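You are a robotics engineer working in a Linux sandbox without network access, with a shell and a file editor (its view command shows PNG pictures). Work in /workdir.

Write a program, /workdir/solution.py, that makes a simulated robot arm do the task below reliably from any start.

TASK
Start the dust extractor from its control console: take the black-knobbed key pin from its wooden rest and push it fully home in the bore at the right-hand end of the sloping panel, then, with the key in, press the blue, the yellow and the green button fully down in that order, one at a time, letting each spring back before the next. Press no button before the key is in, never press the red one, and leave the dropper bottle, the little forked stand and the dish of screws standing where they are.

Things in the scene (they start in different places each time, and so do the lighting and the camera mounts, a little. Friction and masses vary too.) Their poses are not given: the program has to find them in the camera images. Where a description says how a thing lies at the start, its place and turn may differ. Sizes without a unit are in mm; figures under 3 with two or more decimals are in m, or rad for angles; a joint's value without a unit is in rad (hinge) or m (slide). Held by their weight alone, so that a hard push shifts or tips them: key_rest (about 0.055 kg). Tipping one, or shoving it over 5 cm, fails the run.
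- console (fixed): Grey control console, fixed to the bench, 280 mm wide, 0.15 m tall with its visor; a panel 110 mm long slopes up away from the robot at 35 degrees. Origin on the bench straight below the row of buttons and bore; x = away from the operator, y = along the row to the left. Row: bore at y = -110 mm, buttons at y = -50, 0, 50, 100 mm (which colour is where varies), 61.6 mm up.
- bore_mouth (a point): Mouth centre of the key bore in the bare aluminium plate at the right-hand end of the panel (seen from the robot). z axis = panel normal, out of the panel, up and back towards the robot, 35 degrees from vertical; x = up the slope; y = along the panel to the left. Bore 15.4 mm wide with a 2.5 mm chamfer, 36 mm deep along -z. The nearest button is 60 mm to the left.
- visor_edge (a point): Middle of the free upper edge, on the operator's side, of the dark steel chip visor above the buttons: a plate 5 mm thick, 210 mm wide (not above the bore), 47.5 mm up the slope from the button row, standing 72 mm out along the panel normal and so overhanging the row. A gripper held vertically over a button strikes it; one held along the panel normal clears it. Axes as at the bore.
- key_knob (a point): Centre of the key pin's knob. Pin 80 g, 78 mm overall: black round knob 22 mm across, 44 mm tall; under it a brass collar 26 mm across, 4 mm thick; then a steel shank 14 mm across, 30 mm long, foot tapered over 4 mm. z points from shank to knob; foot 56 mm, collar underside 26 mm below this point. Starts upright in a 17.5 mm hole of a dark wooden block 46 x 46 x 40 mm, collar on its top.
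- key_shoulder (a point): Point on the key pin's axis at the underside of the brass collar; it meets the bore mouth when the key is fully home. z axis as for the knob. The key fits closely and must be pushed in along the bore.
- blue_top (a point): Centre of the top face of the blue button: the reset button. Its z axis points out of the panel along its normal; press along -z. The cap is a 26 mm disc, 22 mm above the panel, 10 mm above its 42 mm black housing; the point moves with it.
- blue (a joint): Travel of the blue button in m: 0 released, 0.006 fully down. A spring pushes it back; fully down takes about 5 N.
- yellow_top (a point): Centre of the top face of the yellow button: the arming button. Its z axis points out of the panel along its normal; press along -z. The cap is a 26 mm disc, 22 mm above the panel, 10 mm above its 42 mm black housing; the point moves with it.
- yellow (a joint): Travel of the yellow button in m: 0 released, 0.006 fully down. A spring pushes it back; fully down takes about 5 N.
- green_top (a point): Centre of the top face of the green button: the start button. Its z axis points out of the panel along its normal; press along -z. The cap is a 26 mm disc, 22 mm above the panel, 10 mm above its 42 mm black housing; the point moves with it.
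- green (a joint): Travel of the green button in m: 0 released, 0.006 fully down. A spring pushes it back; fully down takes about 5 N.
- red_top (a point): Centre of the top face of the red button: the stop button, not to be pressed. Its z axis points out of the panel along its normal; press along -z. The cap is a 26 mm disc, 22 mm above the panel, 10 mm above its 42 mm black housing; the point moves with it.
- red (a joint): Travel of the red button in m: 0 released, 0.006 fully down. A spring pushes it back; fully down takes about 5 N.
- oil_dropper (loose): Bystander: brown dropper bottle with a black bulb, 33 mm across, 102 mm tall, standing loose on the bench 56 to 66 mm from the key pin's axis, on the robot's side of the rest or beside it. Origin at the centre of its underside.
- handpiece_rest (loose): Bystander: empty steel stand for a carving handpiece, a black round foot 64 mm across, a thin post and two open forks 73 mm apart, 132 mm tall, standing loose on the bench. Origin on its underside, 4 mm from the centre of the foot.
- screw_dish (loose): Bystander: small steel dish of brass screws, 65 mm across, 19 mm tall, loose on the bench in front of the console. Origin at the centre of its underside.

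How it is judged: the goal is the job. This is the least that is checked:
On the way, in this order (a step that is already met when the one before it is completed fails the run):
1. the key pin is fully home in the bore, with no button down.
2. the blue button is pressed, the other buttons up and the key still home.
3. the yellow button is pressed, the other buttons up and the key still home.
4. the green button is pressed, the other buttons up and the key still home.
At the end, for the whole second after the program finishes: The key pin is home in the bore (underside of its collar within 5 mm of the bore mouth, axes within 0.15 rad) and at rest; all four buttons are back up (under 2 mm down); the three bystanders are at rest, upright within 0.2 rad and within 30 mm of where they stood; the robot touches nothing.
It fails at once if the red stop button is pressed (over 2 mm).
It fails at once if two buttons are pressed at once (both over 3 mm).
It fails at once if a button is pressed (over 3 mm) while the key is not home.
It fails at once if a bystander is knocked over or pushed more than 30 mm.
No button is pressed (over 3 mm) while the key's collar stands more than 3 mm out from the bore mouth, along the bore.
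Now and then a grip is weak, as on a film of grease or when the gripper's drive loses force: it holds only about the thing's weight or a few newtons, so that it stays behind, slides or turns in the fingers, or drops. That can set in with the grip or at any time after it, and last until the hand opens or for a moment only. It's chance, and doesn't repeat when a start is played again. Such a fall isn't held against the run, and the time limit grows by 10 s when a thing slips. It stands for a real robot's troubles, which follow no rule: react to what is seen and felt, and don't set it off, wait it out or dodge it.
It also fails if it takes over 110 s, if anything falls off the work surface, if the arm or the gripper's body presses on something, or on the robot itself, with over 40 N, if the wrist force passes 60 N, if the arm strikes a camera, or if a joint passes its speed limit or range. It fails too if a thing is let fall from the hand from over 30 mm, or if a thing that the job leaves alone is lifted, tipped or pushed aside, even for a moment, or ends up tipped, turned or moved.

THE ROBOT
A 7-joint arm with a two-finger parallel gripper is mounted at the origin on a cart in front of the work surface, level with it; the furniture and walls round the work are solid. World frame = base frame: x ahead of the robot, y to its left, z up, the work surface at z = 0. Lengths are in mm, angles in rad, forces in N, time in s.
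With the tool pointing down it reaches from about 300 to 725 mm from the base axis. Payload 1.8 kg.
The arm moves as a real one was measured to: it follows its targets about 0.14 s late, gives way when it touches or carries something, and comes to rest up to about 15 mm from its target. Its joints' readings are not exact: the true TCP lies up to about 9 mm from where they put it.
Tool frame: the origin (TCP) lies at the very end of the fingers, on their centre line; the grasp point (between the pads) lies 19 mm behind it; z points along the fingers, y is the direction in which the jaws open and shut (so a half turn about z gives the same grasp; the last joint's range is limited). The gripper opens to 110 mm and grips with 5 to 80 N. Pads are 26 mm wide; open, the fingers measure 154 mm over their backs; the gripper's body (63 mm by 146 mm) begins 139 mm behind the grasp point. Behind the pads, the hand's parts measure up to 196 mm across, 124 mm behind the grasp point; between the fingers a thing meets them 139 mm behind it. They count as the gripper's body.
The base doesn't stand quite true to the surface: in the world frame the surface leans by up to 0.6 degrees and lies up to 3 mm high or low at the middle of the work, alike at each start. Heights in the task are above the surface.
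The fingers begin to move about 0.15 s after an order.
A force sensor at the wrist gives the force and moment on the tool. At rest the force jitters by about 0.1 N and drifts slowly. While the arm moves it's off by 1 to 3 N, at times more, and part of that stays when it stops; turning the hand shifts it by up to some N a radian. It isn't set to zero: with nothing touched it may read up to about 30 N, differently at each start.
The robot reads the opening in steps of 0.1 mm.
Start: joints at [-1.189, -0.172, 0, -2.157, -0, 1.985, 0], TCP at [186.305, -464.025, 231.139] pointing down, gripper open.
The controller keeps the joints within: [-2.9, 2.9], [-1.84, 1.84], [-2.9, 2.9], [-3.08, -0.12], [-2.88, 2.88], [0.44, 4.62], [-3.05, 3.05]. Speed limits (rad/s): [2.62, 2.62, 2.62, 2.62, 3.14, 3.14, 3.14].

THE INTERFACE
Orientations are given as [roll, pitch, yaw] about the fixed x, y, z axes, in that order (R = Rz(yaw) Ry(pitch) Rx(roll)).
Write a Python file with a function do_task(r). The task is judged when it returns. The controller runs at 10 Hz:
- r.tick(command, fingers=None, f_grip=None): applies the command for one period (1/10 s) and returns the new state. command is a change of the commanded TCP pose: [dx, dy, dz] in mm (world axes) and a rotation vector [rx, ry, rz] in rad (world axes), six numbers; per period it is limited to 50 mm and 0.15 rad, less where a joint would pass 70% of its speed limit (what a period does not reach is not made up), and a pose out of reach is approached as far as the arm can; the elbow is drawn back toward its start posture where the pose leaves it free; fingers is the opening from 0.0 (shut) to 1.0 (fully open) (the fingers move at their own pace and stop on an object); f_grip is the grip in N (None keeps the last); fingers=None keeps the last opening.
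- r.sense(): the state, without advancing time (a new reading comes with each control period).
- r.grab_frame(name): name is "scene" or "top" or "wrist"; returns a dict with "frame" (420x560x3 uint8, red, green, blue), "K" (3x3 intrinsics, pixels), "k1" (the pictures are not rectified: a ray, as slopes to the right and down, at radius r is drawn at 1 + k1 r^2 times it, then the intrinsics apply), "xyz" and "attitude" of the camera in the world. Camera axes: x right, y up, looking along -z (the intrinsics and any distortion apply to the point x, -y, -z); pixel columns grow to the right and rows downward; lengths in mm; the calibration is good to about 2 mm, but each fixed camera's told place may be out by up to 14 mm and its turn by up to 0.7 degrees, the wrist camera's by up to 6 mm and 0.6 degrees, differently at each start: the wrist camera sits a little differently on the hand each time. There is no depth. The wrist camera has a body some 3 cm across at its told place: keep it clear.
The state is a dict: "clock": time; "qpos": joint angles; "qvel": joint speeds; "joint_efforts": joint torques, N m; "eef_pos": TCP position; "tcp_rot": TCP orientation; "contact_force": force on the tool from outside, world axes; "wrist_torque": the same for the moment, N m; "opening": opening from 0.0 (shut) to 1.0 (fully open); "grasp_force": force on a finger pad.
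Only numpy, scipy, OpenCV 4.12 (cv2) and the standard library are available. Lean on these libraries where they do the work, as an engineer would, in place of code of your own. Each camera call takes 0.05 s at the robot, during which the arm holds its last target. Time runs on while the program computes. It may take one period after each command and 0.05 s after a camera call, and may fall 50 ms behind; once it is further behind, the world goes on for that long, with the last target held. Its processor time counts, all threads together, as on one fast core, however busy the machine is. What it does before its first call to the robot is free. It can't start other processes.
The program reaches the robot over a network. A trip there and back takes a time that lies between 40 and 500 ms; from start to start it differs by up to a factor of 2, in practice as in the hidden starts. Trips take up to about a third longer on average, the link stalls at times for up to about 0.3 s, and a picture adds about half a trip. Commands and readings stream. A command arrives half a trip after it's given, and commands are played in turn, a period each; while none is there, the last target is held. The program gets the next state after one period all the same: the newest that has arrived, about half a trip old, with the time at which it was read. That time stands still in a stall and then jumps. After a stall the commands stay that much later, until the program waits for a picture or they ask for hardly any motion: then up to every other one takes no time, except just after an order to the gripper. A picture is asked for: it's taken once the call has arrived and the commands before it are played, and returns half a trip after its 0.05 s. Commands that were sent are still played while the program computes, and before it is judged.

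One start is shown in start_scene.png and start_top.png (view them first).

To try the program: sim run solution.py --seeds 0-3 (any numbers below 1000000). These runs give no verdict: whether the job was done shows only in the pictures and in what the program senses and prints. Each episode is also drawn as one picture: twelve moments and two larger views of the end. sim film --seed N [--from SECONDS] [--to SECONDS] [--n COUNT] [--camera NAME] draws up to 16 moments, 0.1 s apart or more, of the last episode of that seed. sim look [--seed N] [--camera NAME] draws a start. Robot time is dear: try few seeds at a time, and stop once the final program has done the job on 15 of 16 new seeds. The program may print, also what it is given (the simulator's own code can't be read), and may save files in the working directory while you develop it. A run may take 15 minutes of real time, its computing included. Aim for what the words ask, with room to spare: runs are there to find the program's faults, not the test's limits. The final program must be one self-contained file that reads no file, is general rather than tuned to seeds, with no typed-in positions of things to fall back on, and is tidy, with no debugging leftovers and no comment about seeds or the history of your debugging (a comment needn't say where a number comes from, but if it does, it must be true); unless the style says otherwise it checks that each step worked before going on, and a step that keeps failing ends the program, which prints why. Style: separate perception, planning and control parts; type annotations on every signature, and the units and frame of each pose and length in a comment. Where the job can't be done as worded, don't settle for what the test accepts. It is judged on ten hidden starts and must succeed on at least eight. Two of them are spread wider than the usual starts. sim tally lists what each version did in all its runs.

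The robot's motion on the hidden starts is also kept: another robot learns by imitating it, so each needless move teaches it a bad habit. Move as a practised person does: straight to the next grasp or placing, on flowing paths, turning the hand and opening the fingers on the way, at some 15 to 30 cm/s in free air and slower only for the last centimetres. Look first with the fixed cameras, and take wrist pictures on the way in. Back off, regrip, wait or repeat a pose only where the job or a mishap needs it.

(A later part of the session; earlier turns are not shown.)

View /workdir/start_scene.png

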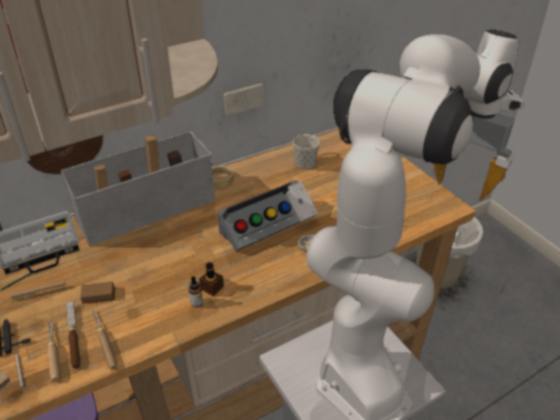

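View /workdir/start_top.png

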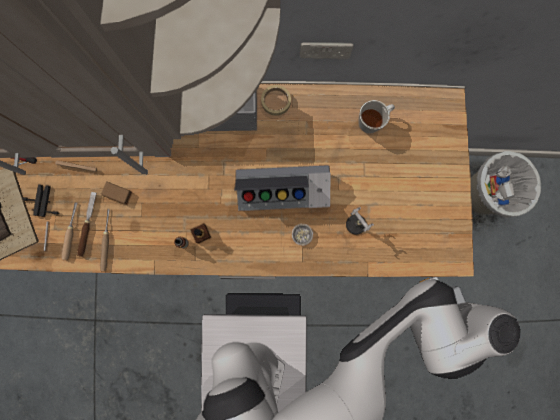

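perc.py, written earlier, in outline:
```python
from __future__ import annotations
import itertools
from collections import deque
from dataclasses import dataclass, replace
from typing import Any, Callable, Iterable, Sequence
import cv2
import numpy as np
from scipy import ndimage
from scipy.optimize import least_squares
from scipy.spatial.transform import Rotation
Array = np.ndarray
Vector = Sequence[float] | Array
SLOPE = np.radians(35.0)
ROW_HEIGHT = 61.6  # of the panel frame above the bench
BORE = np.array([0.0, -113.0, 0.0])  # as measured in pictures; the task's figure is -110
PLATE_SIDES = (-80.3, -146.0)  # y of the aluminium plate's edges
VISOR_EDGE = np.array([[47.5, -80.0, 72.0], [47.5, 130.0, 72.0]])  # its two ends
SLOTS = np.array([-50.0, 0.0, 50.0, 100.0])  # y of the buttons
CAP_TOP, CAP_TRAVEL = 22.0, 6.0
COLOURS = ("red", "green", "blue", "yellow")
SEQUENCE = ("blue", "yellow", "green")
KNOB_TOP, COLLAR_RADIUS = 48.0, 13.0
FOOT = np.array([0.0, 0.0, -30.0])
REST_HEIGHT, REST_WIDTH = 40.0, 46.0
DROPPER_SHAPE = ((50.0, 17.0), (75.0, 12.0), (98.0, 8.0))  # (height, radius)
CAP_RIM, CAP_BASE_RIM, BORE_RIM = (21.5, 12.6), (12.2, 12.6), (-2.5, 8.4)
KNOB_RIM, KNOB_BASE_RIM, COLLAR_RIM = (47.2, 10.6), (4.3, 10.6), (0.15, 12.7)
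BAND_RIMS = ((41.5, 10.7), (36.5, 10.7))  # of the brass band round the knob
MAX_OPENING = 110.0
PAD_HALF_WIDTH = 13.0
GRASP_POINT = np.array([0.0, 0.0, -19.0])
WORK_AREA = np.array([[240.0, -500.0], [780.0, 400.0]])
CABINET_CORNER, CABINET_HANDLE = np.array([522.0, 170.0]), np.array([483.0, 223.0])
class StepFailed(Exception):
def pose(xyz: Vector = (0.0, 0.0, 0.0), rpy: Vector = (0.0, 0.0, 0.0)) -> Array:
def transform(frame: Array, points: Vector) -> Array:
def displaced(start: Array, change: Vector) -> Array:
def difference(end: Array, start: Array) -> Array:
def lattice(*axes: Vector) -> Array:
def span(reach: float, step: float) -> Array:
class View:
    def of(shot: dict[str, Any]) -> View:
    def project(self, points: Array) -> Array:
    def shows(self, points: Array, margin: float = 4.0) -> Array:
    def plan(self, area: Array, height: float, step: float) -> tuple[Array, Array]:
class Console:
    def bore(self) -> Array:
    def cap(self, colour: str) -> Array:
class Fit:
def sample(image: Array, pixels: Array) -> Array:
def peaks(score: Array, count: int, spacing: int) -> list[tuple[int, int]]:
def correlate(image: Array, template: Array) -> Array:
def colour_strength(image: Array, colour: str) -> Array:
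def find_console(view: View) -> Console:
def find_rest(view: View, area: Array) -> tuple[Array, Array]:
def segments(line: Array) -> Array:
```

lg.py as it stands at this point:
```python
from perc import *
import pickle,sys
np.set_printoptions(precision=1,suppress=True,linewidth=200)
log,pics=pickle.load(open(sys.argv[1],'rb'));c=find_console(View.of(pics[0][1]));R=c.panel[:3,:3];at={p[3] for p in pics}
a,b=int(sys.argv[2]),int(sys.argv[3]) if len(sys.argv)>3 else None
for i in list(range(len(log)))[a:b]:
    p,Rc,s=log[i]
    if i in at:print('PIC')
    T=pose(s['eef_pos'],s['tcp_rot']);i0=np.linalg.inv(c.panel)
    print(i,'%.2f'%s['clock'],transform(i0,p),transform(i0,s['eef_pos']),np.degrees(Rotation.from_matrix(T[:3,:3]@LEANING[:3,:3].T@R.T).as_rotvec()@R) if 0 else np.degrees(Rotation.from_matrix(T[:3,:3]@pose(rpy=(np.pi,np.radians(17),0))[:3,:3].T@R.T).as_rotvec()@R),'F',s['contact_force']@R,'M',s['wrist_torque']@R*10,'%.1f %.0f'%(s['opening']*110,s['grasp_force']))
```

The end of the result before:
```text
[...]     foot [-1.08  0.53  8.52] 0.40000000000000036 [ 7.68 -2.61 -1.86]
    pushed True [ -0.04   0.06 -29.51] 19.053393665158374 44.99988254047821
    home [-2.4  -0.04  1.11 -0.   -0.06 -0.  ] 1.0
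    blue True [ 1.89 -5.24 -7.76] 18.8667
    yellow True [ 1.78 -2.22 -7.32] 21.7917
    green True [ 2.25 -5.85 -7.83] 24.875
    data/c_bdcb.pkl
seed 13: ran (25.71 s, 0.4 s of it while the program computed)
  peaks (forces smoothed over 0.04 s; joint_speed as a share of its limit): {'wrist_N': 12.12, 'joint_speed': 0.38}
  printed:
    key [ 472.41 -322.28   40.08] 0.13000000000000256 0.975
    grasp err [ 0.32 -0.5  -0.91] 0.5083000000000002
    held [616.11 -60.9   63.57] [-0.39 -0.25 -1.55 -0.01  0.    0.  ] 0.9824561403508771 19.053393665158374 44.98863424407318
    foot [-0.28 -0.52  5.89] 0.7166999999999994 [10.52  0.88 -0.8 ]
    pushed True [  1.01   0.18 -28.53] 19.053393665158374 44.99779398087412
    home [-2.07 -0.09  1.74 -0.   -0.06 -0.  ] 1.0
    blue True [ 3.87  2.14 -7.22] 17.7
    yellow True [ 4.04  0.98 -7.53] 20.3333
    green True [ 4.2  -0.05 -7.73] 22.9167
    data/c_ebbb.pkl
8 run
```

```bash
cd /workdir; python3 - <<'E'
import pickle
for f in('5766','ff01','9832'):
    log,pics=pickle.load(open(f'data/c_{f}.pkl','rb'));print(f,[p[3] for p in pics],len(log))
from perc import *
d=pickle.load(open('data/p0_0.pkl','rb'));A=View.of(d['top'])
for a in((527,399),(600,388),(680,345),(750,262),(800,160),(822,30),(524,415),(500,415),(497,469)):
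    a=np.array(a)/3-.33;print(least_squares(lambda p:A.project(np.r_[p,472])-a,[500,200]).x.round())
E
python3 lg.py data/c_5766.pkl 88 190 | cut -c1-105;  python3 lg.py data/c_ff01.pkl 28 70 | cut -c1-105
```

```text
5766 [0, 0, 32, 93, 139, 207] 298
ff01 [0, 0, 31, 101, 159] 272
9832 [0, 0, 31] 80
[573. 153.]
[580. 103.]
[609.  47.]
[668.  -2.]
[744. -38.]
[846. -55.]
[562. 155.]
[562. 172.]
[524. 174.]
88 10.88 [ -14.2 -109.8  107.8] [-32.5  -8.7 145.7] [ -8.7   5.5 -27.5] F [-2.6 -2.5 -1.5] M [-0.4  5.6  
89 10.92 [ -14.  -111.9   94. ] [-31.9 -16.5 144.8] [ -8.2   5.1 -25.4] F [-3.6 -2.3 -2.9] M [-0.3  5.7  
90 11.02 [ -13.9 -112.3   86. ] [-30.1 -34.3 142.6] [ -6.6   4.2 -20.3] F [-5.5  0.4 -2.6] M [0.1 6.1 0.6
91 11.19 [ -13.9 -112.3   81.8] [-26.3 -65.5 138.2] [ -3.7   2.5 -11.4] F [-3.6 -1.1 -1.9] M [0.2 6.7 0.5
92 11.31 [ -13.8 -112.4   81.8] [-24.2 -85.  133.7] [-2.2  1.5 -6.4] F [-4.8 -2.  -1.1] M [-0.7  7.3  0.8
PIC
93 12.22 [ -13.6 -112.5   81.7] [ -21.6 -109.5   79.9] [-0.8  1.1 -0.2] F [-4.6 -1.1 -1.8] M [0.2 7.3 0.3
94 12.30 [ -13.3 -112.8   80.6] [ -21.5 -109.5   79.9] [-0.8  1.1 -0.2] F [-4.6 -0.7 -1.7] M [0.3 7.4 0.3
95 12.40 [ -11.9 -114.5   79.1] [ -21.5 -109.4   79.8] [-0.8  1.1 -0.2] F [-4.5 -0.6 -1.8] M [0.4 7.4 0.3
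96 12.54 [ -10.4 -116.5   77.5] [ -21.4 -109.2   79.8] [-0.8  1.1 -0.2] F [-4.6 -0.8 -1.6] M [0.4 7.4 0.3
97 12.62 [  -8.8 -118.8   75.5] [ -21.3 -109.    79.7] [-0.8  1.1 -0.2] F [-4.5 -0.4 -1.8] M [0.3 7.5 0.3
98 12.68 [  -7.7 -120.5   73. ] [ -21.3 -108.8   79.6] [-0.7  1.1 -0.2] F [-4.6 -0.7 -1.5] M [0.4 7.4 0.3
99 12.79 [  -7.  -121.6   70.1] [ -21.2 -108.5   79.4] [-0.6  1.1 -0.1] F [-5.1 -0.8 -2.1] M [0.5 7.5 0.4
100 12.89 [  -6.8 -122.    66.4] [ -20.5 -108.6   79.4] [-0.4  0.9  0.1] F [-4.8 -0.7 -1.6] M [0.5 7.5 0.
101 13.02 [  -7.  -122.    62.3] [ -18.9 -109.9   79.3] [-0.   0.4  0.3] F [-4.5 -0.7 -1.7] M [0.3 7.8 0.
102 13.08 [  -7.3 -122.    58.2] [ -17.9 -111.3   78.8] [0.1 0.2 0.4] F [-4.9 -0.1 -1.4] M [0.2 7.9 0.5] 
103 13.17 [  -7.6 -122.1   55.7] [ -16.9 -113.1   77.7] [ 0.2 -0.   0.6] F [-5.1 -1.6 -0.7] M [0.  7.9 0.
104 13.33 [  -7.7 -122.    55. ] [ -15.9 -115.9   73.4] [ 0.3 -0.3  0.7] F [-4.8 -1.7 -1.1] M [-0.2  8.  
105 13.43 [  -7.6 -121.9   55.3] [ -15.9 -116.5   69.8] [ 0.3 -0.3  0.8] F [-5.4 -0.7 -1. ] M [-0.1  8.1 
106 13.53 [  -7.3 -122.    55.7] [ -15.9 -116.4   65.9] [ 0.3 -0.3  0.9] F [-4.5 -0.2 -1.3] M [-0.   8.  
107 13.62 [  -7.  -122.3   56. ] [ -16.  -116.    62.1] [ 0.4 -0.3  1. ] F [-4.3 -0.5 -1.8] M [0.2 8.1 0.
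108 13.74 [  -6.9 -122.7   56. ] [ -16.1 -115.5   57.9] [ 0.4 -0.3  1.1] F [-4.4 -0.4 -2.3] M [0.2 7.9 0.
109 13.84 [  -6.8 -123.1   55.9] [ -16.2 -115.4   55.8] [ 0.5 -0.3  1.1] F [-4.8 -0.7 -2. ] M [0.2 7.9 0.
110 13.92 [  -6.7 -123.4   55.6] [ -16.  -115.4   55.1] [ 0.5 -0.3  1.1] F [-4.6 -1.3 -1.9] M [0.1 8.  0.
111 14.03 [  -6.7 -123.6   55.6] [ -15.4 -115.7   55.2] [ 0.5 -0.4  1. ] F [-4.8 -0.7 -1.2] M [0.1 8.1 0.
112 14.12 [  -6.8 -123.6   55.7] [ -14.7 -116.1   55.4] [ 0.5 -0.5  1. ] F [-4.6 -0.7 -1.5] M [0.1 8.1 0.
113 14.22 [  -7.  -123.6   55.8] [ -14.2 -116.4   55.6] [ 0.5 -0.5  0.9] F [-4.7 -0.8 -1.7] M [-0.   8.1 
114 14.32 [  -7.  -123.6   55.6] [ -13.9 -116.6   55.6] [ 0.6 -0.6  0.9] F [-4.7 -0.6 -1.7] M [-0.   8.2 
115 14.41 [  -7.  -123.6   53.7] [ -13.6 -116.7   55.6] [ 0.6 -0.7  0.8] F [-4.5 -1.  -1.9] M [-0.   8.2 
116 14.52 [  -7.  -123.6   50.2] [ -13.3 -116.7   55.6] [ 0.6 -0.8  0.8] F [-4.9 -0.9 -2.1] M [0.  8.2 0.
117 14.62 [  -7.  -123.6   46.5] [ -13.  -116.6   55.5] [ 0.6 -0.8  0.8] F [-4.7 -1.  -1.9] M [-0.   8.2 
118 14.74 [  -7.  -123.6   42.8] [ -12.7 -116.3   55.3] [ 0.7 -0.9  0.7] F [-4.7 -1.  -1.7] M [-0.   8.3 
119 14.83 [  -6.9 -123.6   39.2] [ -12.4 -116.2   55.2] [ 0.7 -0.9  0.7] F [-4.8 -1.1 -1.3] M [-0.1  8.3 
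120 14.93 [  -6.9 -123.6   35.4] [ -12.1 -115.9   54.9] [ 0.7 -1.   0.7] F [-4.5 -0.9 -1.6] M [-0.1  8.3 
121 14.99 [  -6.9 -123.6   31.7] [ -12.  -115.7   54.4] [ 0.7 -1.   0.7] F [-4.4 -0.6 -1.6] M [0.  8.4 0.
122 15.09 [  -6.9 -123.5   27.9] [ -12.1 -115.3   52.4] [ 0.7 -1.1  0.8] F [-4.9 -0.2 -1.9] M [-0.1  8.4 
123 15.24 [  -6.9 -123.5   24.2] [ -12.  -115.9   51.5] [ 0.7 -1.1  0.8] F [-5.2  0.   5.6] M [ 4.1 16.2 
124 15.28 [  -6.9 -123.5   20.6] [ -12.  -115.9   51.4] [ 0.7 -1.1  0.8] F [-5.1  0.3  6.3] M [ 4.4 17.2 
125 15.38 [  -6.8 -123.5   16.8] [ -12.  -116.    51.3] [ 0.8 -1.1  0.9] F [-5.4  0.5  9. ] M [ 5.7 20.2 
126 15.53 [  -6.8 -123.5   14.2] [ -12.  -116.1   51.1] [ 0.8 -1.   1. ] F [-5.7  1.1 12.6] M [ 8.2 24.8 
127 15.62 [  -6.8 -123.5   12.7] [ -12.  -116.2   51. ] [ 0.8 -1.   1.1] F [-5.9  1.4 15.2] M [ 9.8 27.7 
128 15.72 [  -6.8 -123.5   12.3] [ -11.9 -116.3   50.9] [ 0.9 -1.   1.2] F [-6.2  1.8 17.9] M [11.6 30.8 
129 15.78 [  -9.3 -121.6   12.9] [ -11.9 -116.3   50.8] [ 0.9 -1.   1.2] F [-6.3  2.3 19.5] M [12.7 32.9 
130 15.88 [ -11.  -120.4   17.8] [ -11.9 -116.4   50.7] [ 0.9 -1.   1.3] F [-6.4  2.6 21.9] M [14.3 35.8 
131 16.04 [ -12.2 -119.5   27.3] [ -11.8 -116.4   50.6] [ 0.9 -0.9  1.4] F [-6.6  2.7 24.4] M [15.7 38.4 
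132 16.14 [ -13.1 -118.9   37.3] [ -11.8 -116.5   50.6] [ 0.9 -0.8  1.4] F [-6.6  3.  25. ] M [16.2 39.3 
133 16.23 [ -13.7 -118.5   47.3] [ -11.8 -116.5   50.6] [ 0.9 -0.8  1.4] F [-6.5  2.9 25.3] M [16.3 39.4 
134 16.32 [ -14.2 -118.2   57.3] [ -11.9 -116.4   50.6] [ 0.9 -0.8  1.4] F [-6.2  2.8 25.2] M [15.3 37.3 
135 16.42 [ -14.5 -118.    67.3] [ -12.  -116.4   50.6] [ 0.9 -0.7  1.4] F [-5.4  3.  25.4] M [15.3 35.3 
136 16.52 [ -14.8 -117.9   76.8] [ -12.  -116.4   50.7] [ 0.8 -0.6  1.4] F [-5.   2.6 21.9] M [14.7 30.3 
137 16.62 [ -14.9 -117.8   81.7] [ -11.9 -116.4   50.9] [ 0.8 -0.6  1.4] F [-4.8  1.7 15.5] M [11.6 24.4 
138 16.71 [ -15.  -117.7   82.4] [ -11.8 -116.4   51.2] [ 0.8 -0.6  1.3] F [-4.9  1.4 10.2] M [ 9.1 19.5 
PIC
139 17.63 [ -15.2 -117.6   82.4] [ -11.8 -118.6   71.6] [ 0.7 -0.7  1.1] F [-4.5 -1.  -1.9] M [0.1 8.3 0.
140 17.73 [ -15.9 -117.5   82.3] [ -12.2 -118.3   71.5] [ 0.7 -0.7  1.1] F [-4.5 -0.8 -1.6] M [0.1 8.3 0.
141 17.81 [ -17.3 -116.9   81.3] [ -12.2 -118.3   71.4] [ 0.7 -0.7  1.1] F [-4.6 -0.8 -1.4] M [0.1 8.2 0.
142 17.91 [ -18.3 -116.5   79.3] [ -12.2 -118.3   71.4] [ 0.7 -0.7  1.1] F [-4.6 -0.8 -1.4] M [0.1 8.2 0.
143 18.02 [ -18.9 -116.2   76.1] [ -12.3 -118.3   71.4] [ 0.7 -0.7  1.1] F [-4.4 -0.7 -1.5] M [-0.   8.2 
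144 18.07 [ -19.2 -116.    72.1] [ -12.3 -118.3   71.4] [ 0.7 -0.6  1.1] F [-4.4 -1.1 -1.7] M [-0.   8.2 
145 18.16 [ -19.3 -116.    68.4] [ -12.7 -118.2   71.4] [ 0.6 -0.6  1.1] F [-5.  -0.7 -1.3] M [-0.1  8.  
146 18.32 [ -19.3 -116.    66.3] [ -14.6 -117.4   70.9] [ 0.6 -0.3  0.9] F [-4.8 -0.6 -1.1] M [-0.1  8.  
147 18.38 [ -19.  -116.3   65.9] [ -15.6 -116.6   70.5] [ 0.6 -0.2  0.9] F [-4.6 -0.7 -1. ] M [-0.1  8.  
148 18.48 [ -18.5 -116.7   65.6] [ -17.  -115.    69.8] [ 0.6 -0.   0.8] F [-4.5 -0.9 -1.5] M [-0.1  7.9 
149 18.63 [ -17.9 -117.4   65.4] [ -18.3 -112.7   68.6] [0.6 0.1 0.7] F [-5.  -1.  -1.8] M [0.  7.9 0.5] 
150 18.69 [ -17.2 -118.4   65.3] [ -18.5 -112.1   68.1] [0.6 0.1 0.6] F [-4.3 -1.1 -1.7] M [0.1 8.  0.5] 
151 18.79 [ -16.8 -119.4   65.2] [ -18.6 -111.5   66.9] [0.6 0.1 0.6] F [-4.7 -1.  -1.3] M [0.1 7.9 0.5] 
152 18.92 [ -16.5 -120.2   65. ] [ -18.7 -111.3   65.2] [0.5 0.1 0.6] F [-4.6 -0.3 -1.7] M [0.1 7.9 0.6] 
153 19.02 [ -16.2 -120.9   64.1] [ -18.8 -111.5   64.4] [0.5 0.1 0.6] F [-4.7 -0.7 -1.4] M [0.1 8.  0.5] 
154 19.12 [ -15.8 -121.4   62.5] [ -18.6 -112.    64.1] [0.4 0.  0.7] F [-4.8 -1.  -1.7] M [0.1 7.9 0.6] 
155 19.22 [ -15.4 -121.8   60.9] [ -18.2 -112.4   64. ] [ 0.3 -0.1  0.7] F [-4.7 -1.  -1.6] M [0.  8.  0.
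156 19.32 [ -15.  -122.3   59.6] [ -17.8 -113.    64.1] [ 0.3 -0.1  0.7] F [-4.4 -0.8 -1.6] M [0.  7.8 0.
157 19.38 [ -14.8 -122.8   58.7] [ -17.6 -113.3   64.1] [ 0.2 -0.2  0.7] F [-4.5 -0.8 -1.7] M [0.1 7.9 0.
158 19.52 [ -14.5 -123.3   58. ] [ -17.7 -114.1   64. ] [ 0.1 -0.2  0.7] F [-4.4 -1.  -1.7] M [0.1 8.  0.
159 19.62 [ -14.3 -123.5   57.2] [ -17.9 -114.5   63.3] [ 0.1 -0.2  0.7] F [-5.1 -0.9 -1.4] M [0.1 8.  0.
160 19.73 [ -13.9 -123.8   56.5] [ -18.3 -114.7   62. ] [ 0.1 -0.2  0.7] F [-4.5 -0.6 -1.4] M [0.1 8.  0.
161 19.82 [ -13.4 -124.    55.8] [ -18.9 -114.6   60.6] [ 0.  -0.2  0.8] F [-4.2 -0.5 -1.6] M [0.2 8.  0.
162 19.93 [ -12.7 -124.4   55.4] [ -19.4 -114.6   59.4] [ 0.  -0.2  0.8] F [-4.7 -1.  -1.8] M [0.2 8.  0.
163 20.02 [ -12.1 -124.8   55.2] [ -19.8 -114.7   58.7] [ 0.  -0.2  0.8] F [-4.7 -0.8 -1.9] M [0.3 8.  0.
164 20.10 [ -11.4 -125.1   55.1] [ -20.1 -114.8   58.2] [ 0.  -0.2  0.8] F [-5.  -0.7 -1.8] M [0.2 8.  0.
165 20.20 [ -10.8 -125.5   54.9] [ -20.  -115.    57.7] [ 0.  -0.2  0.8] F [-4.5 -0.8 -1.7] M [0.2 8.1 0.
166 20.32 [ -10.2 -125.7   54.7] [ -19.5 -115.3   57.1] [ 0.  -0.2  0.8] F [-4.5 -0.5 -1.7] M [0.3 8.  0.
167 20.41 [  -9.9 -125.8   54.5] [ -18.9 -115.7   56.6] [ 0.  -0.2  0.8] F [-4.2 -0.2 -1.7] M [0.3 8.  0.
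168 20.41 [  -9.9 -125.8   54.3] [ -18.9 -115.7   56.6] [ 0.  -0.2  0.8] F [-4.2 -0.2 -1.7] M [0.3 8.  0.
169 20.51 [  -9.9 -125.8   52.5] [ -18.1 -116.1   56.1] [ 0.  -0.3  0.8] F [-4.4 -1.2 -1.8] M [0.3 8.  0.
170 20.66 [  -9.9 -125.8   49. ] [ -17.  -116.9   55.6] [ 0.  -0.4  0.8] F [-4.4 -0.9 -1.6] M [0.2 8.1 0.
171 20.77 [  -9.8 -125.8   45.2] [ -16.1 -117.5   55.3] [-0.  -0.4  0.9] F [-4.7 -1.3 -1.8] M [0.2 8.  0.
172 20.86 [  -9.8 -125.8   41.5] [ -15.5 -118.    55.1] [-0.  -0.5  0.9] F [-4.6 -0.6 -1.5] M [0.2 8.1 0.
173 20.98 [  -9.8 -125.8   37.9] [ -14.9 -118.3   54.8] [-0.  -0.5  0.9] F [-4.7 -1.  -1.8] M [0.2 8.  0.
174 21.08 [  -9.8 -125.8   34.1] [ -14.8 -118.3   54.4] [-0.  -0.5  0.9] F [-4.5 -0.9 -1.4] M [0.2 8.1 0.
175 21.18 [  -9.8 -125.7   30.4] [ -15.  -118.    53.4] [ 0.  -0.4  0.9] F [-4.9 -1.  -1.6] M [0.1 8.1 0.
176 21.21 [  -9.8 -125.7   26.6] [ -15.  -117.9   52.9] [ 0.1 -0.4  0.9] F [-5.  -1.  -2.1] M [0.2 8.1 0.
177 21.31 [  -9.7 -125.7   22.9] [ -15.4 -117.4   50.6] [ 0.1 -0.3  0.9] F [-5.1 -1.3 -1.7] M [0.3 8.2 0.
178 21.53 [  -9.7 -125.7   19.3] [ -16.  -117.3   42.4] [ 0.1 -0.3  0.9] F [-5.3 -0.9 -1.6] M [-0.1  7.6 
179 21.63 [  -9.7 -125.7   15.5] [ -16.1 -117.6   38.4] [ 0.1 -0.3  0.9] F [-5.4 -0.8 -1.5] M [0.  7.7 0.
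180 21.71 [  -9.7 -125.7   11.8] [ -16.1 -117.7   35.6] [ 0.1 -0.3  0.9] F [-4.6 -0.8 -1.5] M [0.5 7.4 0.
181 21.81 [  -9.7 -125.7    8.3] [ -16.  -117.7   31.8] [ 0.1 -0.3  0.9] F [-4.2 -0.4 -0.8] M [0.5 7.6 0.
182 21.88 [  -9.7 -125.7    6.5] [ -16.  -117.7   29.1] [ 0.1 -0.3  0.8] F [-4.2 -0.3 -1.7] M [0.5 7.4 0.
183 22.03 [  -9.7 -125.7    6.3] [ -15.9 -117.7   23.7] [ 0.1 -0.3  0.8] F [-3.5 -0.9  1.4] M [1.5 7.2 0.
184 22.12 [  -9.7 -125.7    6.3] [ -14.6 -118.    22.5] [ 0.1 -0.4  0.9] F [-5.5  1.2  5.5] M [ 6.9 17.8 
185 22.22 [  -9.7 -125.7    6.3] [ -14.7 -118.    22.5] [ 0.1 -0.3  0.9] F [-5.4  1.2  6. ] M [ 6.6 16.4 
186 22.33 [  -9.7 -125.7    6.3] [ -14.7 -117.9   22.4] [ 0.  -0.3  0.9] F [-5.4  1.4  8.4] M [ 7.6 18.5 
187 22.43 [  -9.7 -125.7    6.6] [ -14.6 -117.9   22.4] [ 0.  -0.2  0.9] F [-5.1  1.4  9.4] M [ 8.1 19.9 
188 22.52 [  -9.7 -125.7    9.1] [ -14.6 -117.9   22.3] [-0.  -0.2  1. ] F [-5.2  1.5  9.5] M [ 8.1 20.1 
189 22.60 [  -9.7 -125.7   13.9] [ -14.6 -117.9   22.3] [-0.  -0.2  1. ] F [-5.3  1.5  9.5] M [ 8.1 20.2 
28 4.40 [-159.   241.7  210.2] [-144.9  100.6  259.7] [-14.4  28.8 -37.3] F [-4.3  1.3  0. ] M [-2.5 -3.1
29 4.50 [-160.2  244.1  207.9] [-144.2  126.4  257. ] [-13.9  29.1 -36.8] F [-5.  -0.2  0.6] M [-2.3 -3.3
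30 4.61 [-160.1  244.1  207.9] [-143.7  155.7  252.5] [-13.3  29.5 -36. ] F [-5.9  1.4  0.8] M [-1.7 -3.4
PIC
31 5.51 [-159.8  244.2  207.1] [-163.7  242.   207. ] [-10.2  34.1 -34.3] F [-4.7  1.4  0. ] M [-2.9 -5.2
32 5.61 [-157.8  245.1  202.2] [-163.5  242.2  207.1] [-10.2  34.1 -34.3] F [-4.8  1.   0.1] M [-3.  -5.2
33 5.80 [-154.   246.6  193.2] [-163.6  242.3  207.1] [-10.2  34.1 -34.3] F [-4.6  1.1 -0.1] M [-3.  -5.1
34 5.89 [-150.   248.3  183.4] [-163.6  242.3  207.1] [-10.2  34.1 -34.3] F [-4.6  1.1 -0. ] M [-3.  -5.1
35 5.89 [-148.4  249.5  173.8] [-163.6  242.3  207.1] [-10.2  34.1 -34.3] F [-4.6  1.1 -0. ] M [-3.  -5.1
36 5.98 [-149.5  250.4  164.4] [-163.6  242.3  207.1] [-10.2  34.1 -34.3] F [-4.9  1.3 -0. ] M [-3.1 -5.1
37 6.18 [-153.5  250.7  155.4] [-162.7  242.5  207.2] [-10.2  34.1 -34.4] F [-5.2  1.1  0.3] M [-3.  -4.3
38 6.30 [-159.9  250.6  146.4] [-159.7  242.2  203.5] [-10.2  33.6 -34.5] F [-5.1  0.9  0. ] M [-3.1 -4.2
39 6.40 [-166.7  250.8  137.3] [-156.   242.7  196.9] [-10.3  33.3 -34.6] F [-4.9  1.   0.1] M [-3.  -4.6
40 6.52 [-173.6  250.9  128.2] [-152.7  244.3  187.1] [-10.3  33.3 -34.7] F [-4.9  1.4 -0.1] M [-3.  -4.8
41 6.62 [-179.6  251.   119.9] [-151.6  245.7  177.1] [-10.2  33.4 -34.8] F [-5.   2.   0.3] M [-3.  -5.1
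42 6.71 [-182.7  251.   115.6] [-152.9  246.9  167.6] [-10.2  33.5 -34.9] F [-4.1  2.  -1.8] M [-3.  -5.3
43 6.81 [-182.9  251.   115.1] [-156.9  247.9  157.5] [-10.3  33.7 -35. ] F [-4.5  2.9 -1. ] M [-3.2 -5.3
44 6.88 [-182.7  250.9  115. ] [-160.3  248.8  151.2] [-10.3  33.9 -35. ] F [-4.6  2.   0. ] M [-3.2 -5.2
45 6.97 [-182.7  250.7  114.9] [-165.6  250.6  142.2] [-10.4  34.2 -35.1] F [-3.5  0.8 -0.6] M [-3.1 -5.2
46 7.03 [-182.8  250.2  114.9] [-168.7  251.6  137. ] [-10.4  34.3 -35.1] F [-4.3  1.6 -0.1] M [-3.1 -5.2
47 7.07 [-183.1  249.7  115. ] [-170.5  252.1  134.1] [-10.5  34.4 -35.2] F [-4.9  1.5 -0.1] M [-3.  -5.3
48 7.17 [-183.2  249.1  115.1] [-176.   253.1  125.7] [-10.6  34.6 -35.3] F [-5.6  1.5 -0.1] M [-3.1 -5.5
49 7.38 [-183.4  248.4  115.2] [-183.9  253.4  116.1] [-10.9  35.  -35.4] F [-5.4  1.3 -1. ] M [-3.3 -5.6
50 7.48 [-183.2  247.8  115.1] [-184.2  253.2  115.6] [-10.9  35.  -35.4] F [-4.8  1.3  0. ] M [-3.1 -5.6
51 7.58 [-183.1  247.3  115. ] [-184.1  253.2  115.3] [-11.   34.9 -35.3] F [-4.8  1.2  0.2] M [-3.1 -5.5
52 7.71 [-183.2  246.9  114.8] [-184.1  253.2  115.2] [-11.   34.9 -35.3] F [-4.4  1.2  0. ] M [-3.1 -5.4
53 7.79 [-183.4  246.4  114.8] [-184.1  253.1  115.1] [-11.   34.8 -35.3] F [-4.3  1.3 -0. ] M [-3.  -5.4
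54 7.89 [-183.5  246.   114.8] [-184.1  252.8  115. ] [-11.   34.8 -35.3] F [-4.8  1.2 -0.2] M [-3.  -5.5
55 7.98 [-183.7  245.5  114.9] [-184.1  252.5  114.8] [-11.1  34.8 -35.2] F [-4.7  1.5  0.1] M [-2.9 -5.5
56 8.04 [-183.8  245.1  115. ] [-184.   252.3  114.6] [-11.1  34.7 -35.2] F [-4.7  1.2 -0.1] M [-3.  -5.3
57 8.14 [-183.8  244.8  115. ] [-183.6  252.2  114.1] [-11.1  34.6 -35.2] F [-4.5  1.4 -0.6] M [-3.  -5.3
58 8.31 [-184.   244.4  115.2] [-182.8  252.2  113.4] [-11.   34.4 -35.1] F [-4.4  1.3 -0.3] M [-3.  -5.3
59 8.41 [-184.4  244.   115.5] [-182.6  252.1  113. ] [-11.   34.3 -35.1] F [-4.7  1.1  0. ] M [-2.9 -5.2
60 8.51 [-184.8  243.7  115.8] [-182.8  251.7  112.6] [-11.   34.2 -35. ] F [-4.8  1.2 -0.4] M [-3.  -5.3
61 8.55 [-185.1  243.4  116.2] [-182.9  251.6  112.4] [-11.   34.2 -35. ] F [-4.5  1.2 -0.1] M [-3.  -5.2
62 8.65 [-185.3  243.1  116.6] [-183.2  251.1  112. ] [-10.9  34.2 -34.9] F [-4.7  1.3  0. ] M [-3.  -5.1
63 8.77 [-185.3  242.9  117. ] [-183.4  250.7  111.4] [-10.9  34.1 -34.8] F [-4.9  1.4  0.1] M [-2.9 -5.2
64 8.87 [-185.3  242.9  117. ] [-183.6  250.4  111. ] [-10.8  34.  -34.8] F [-4.4  1.3  0.1] M [-2.9 -5.2
65 8.97 [-185.3  242.9  117. ] [-183.9  250.   110.6] [-10.8  34.  -34.7] F [-4.7  1.2  0.1] M [-3.  -5.2
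66 9.07 [-185.3  242.9  117. ] [-184.4  249.6  110.3] [-10.8  33.9 -34.6] F [-4.7  1.1 -0.1] M [-2.9 -5.2
67 9.17 [-185.3  242.9  117. ] [-184.8  249.2  110.1] [-10.8  33.9 -34.5] F [-4.5  1.   0. ] M [-2.9 -5.2
68 9.27 [-185.3  242.9  117. ] [-185.2  248.8  110. ] [-10.8  33.9 -34.4] F [-4.7  1.  -0.1] M [-2.9 -5.2
69 9.42 [-185.3  242.9  117. ] [-185.6  248.3  110. ] [-10.7  33.9 -34.3] F [-4.4  1.4  0. ] M [-2.9 -5.2
```

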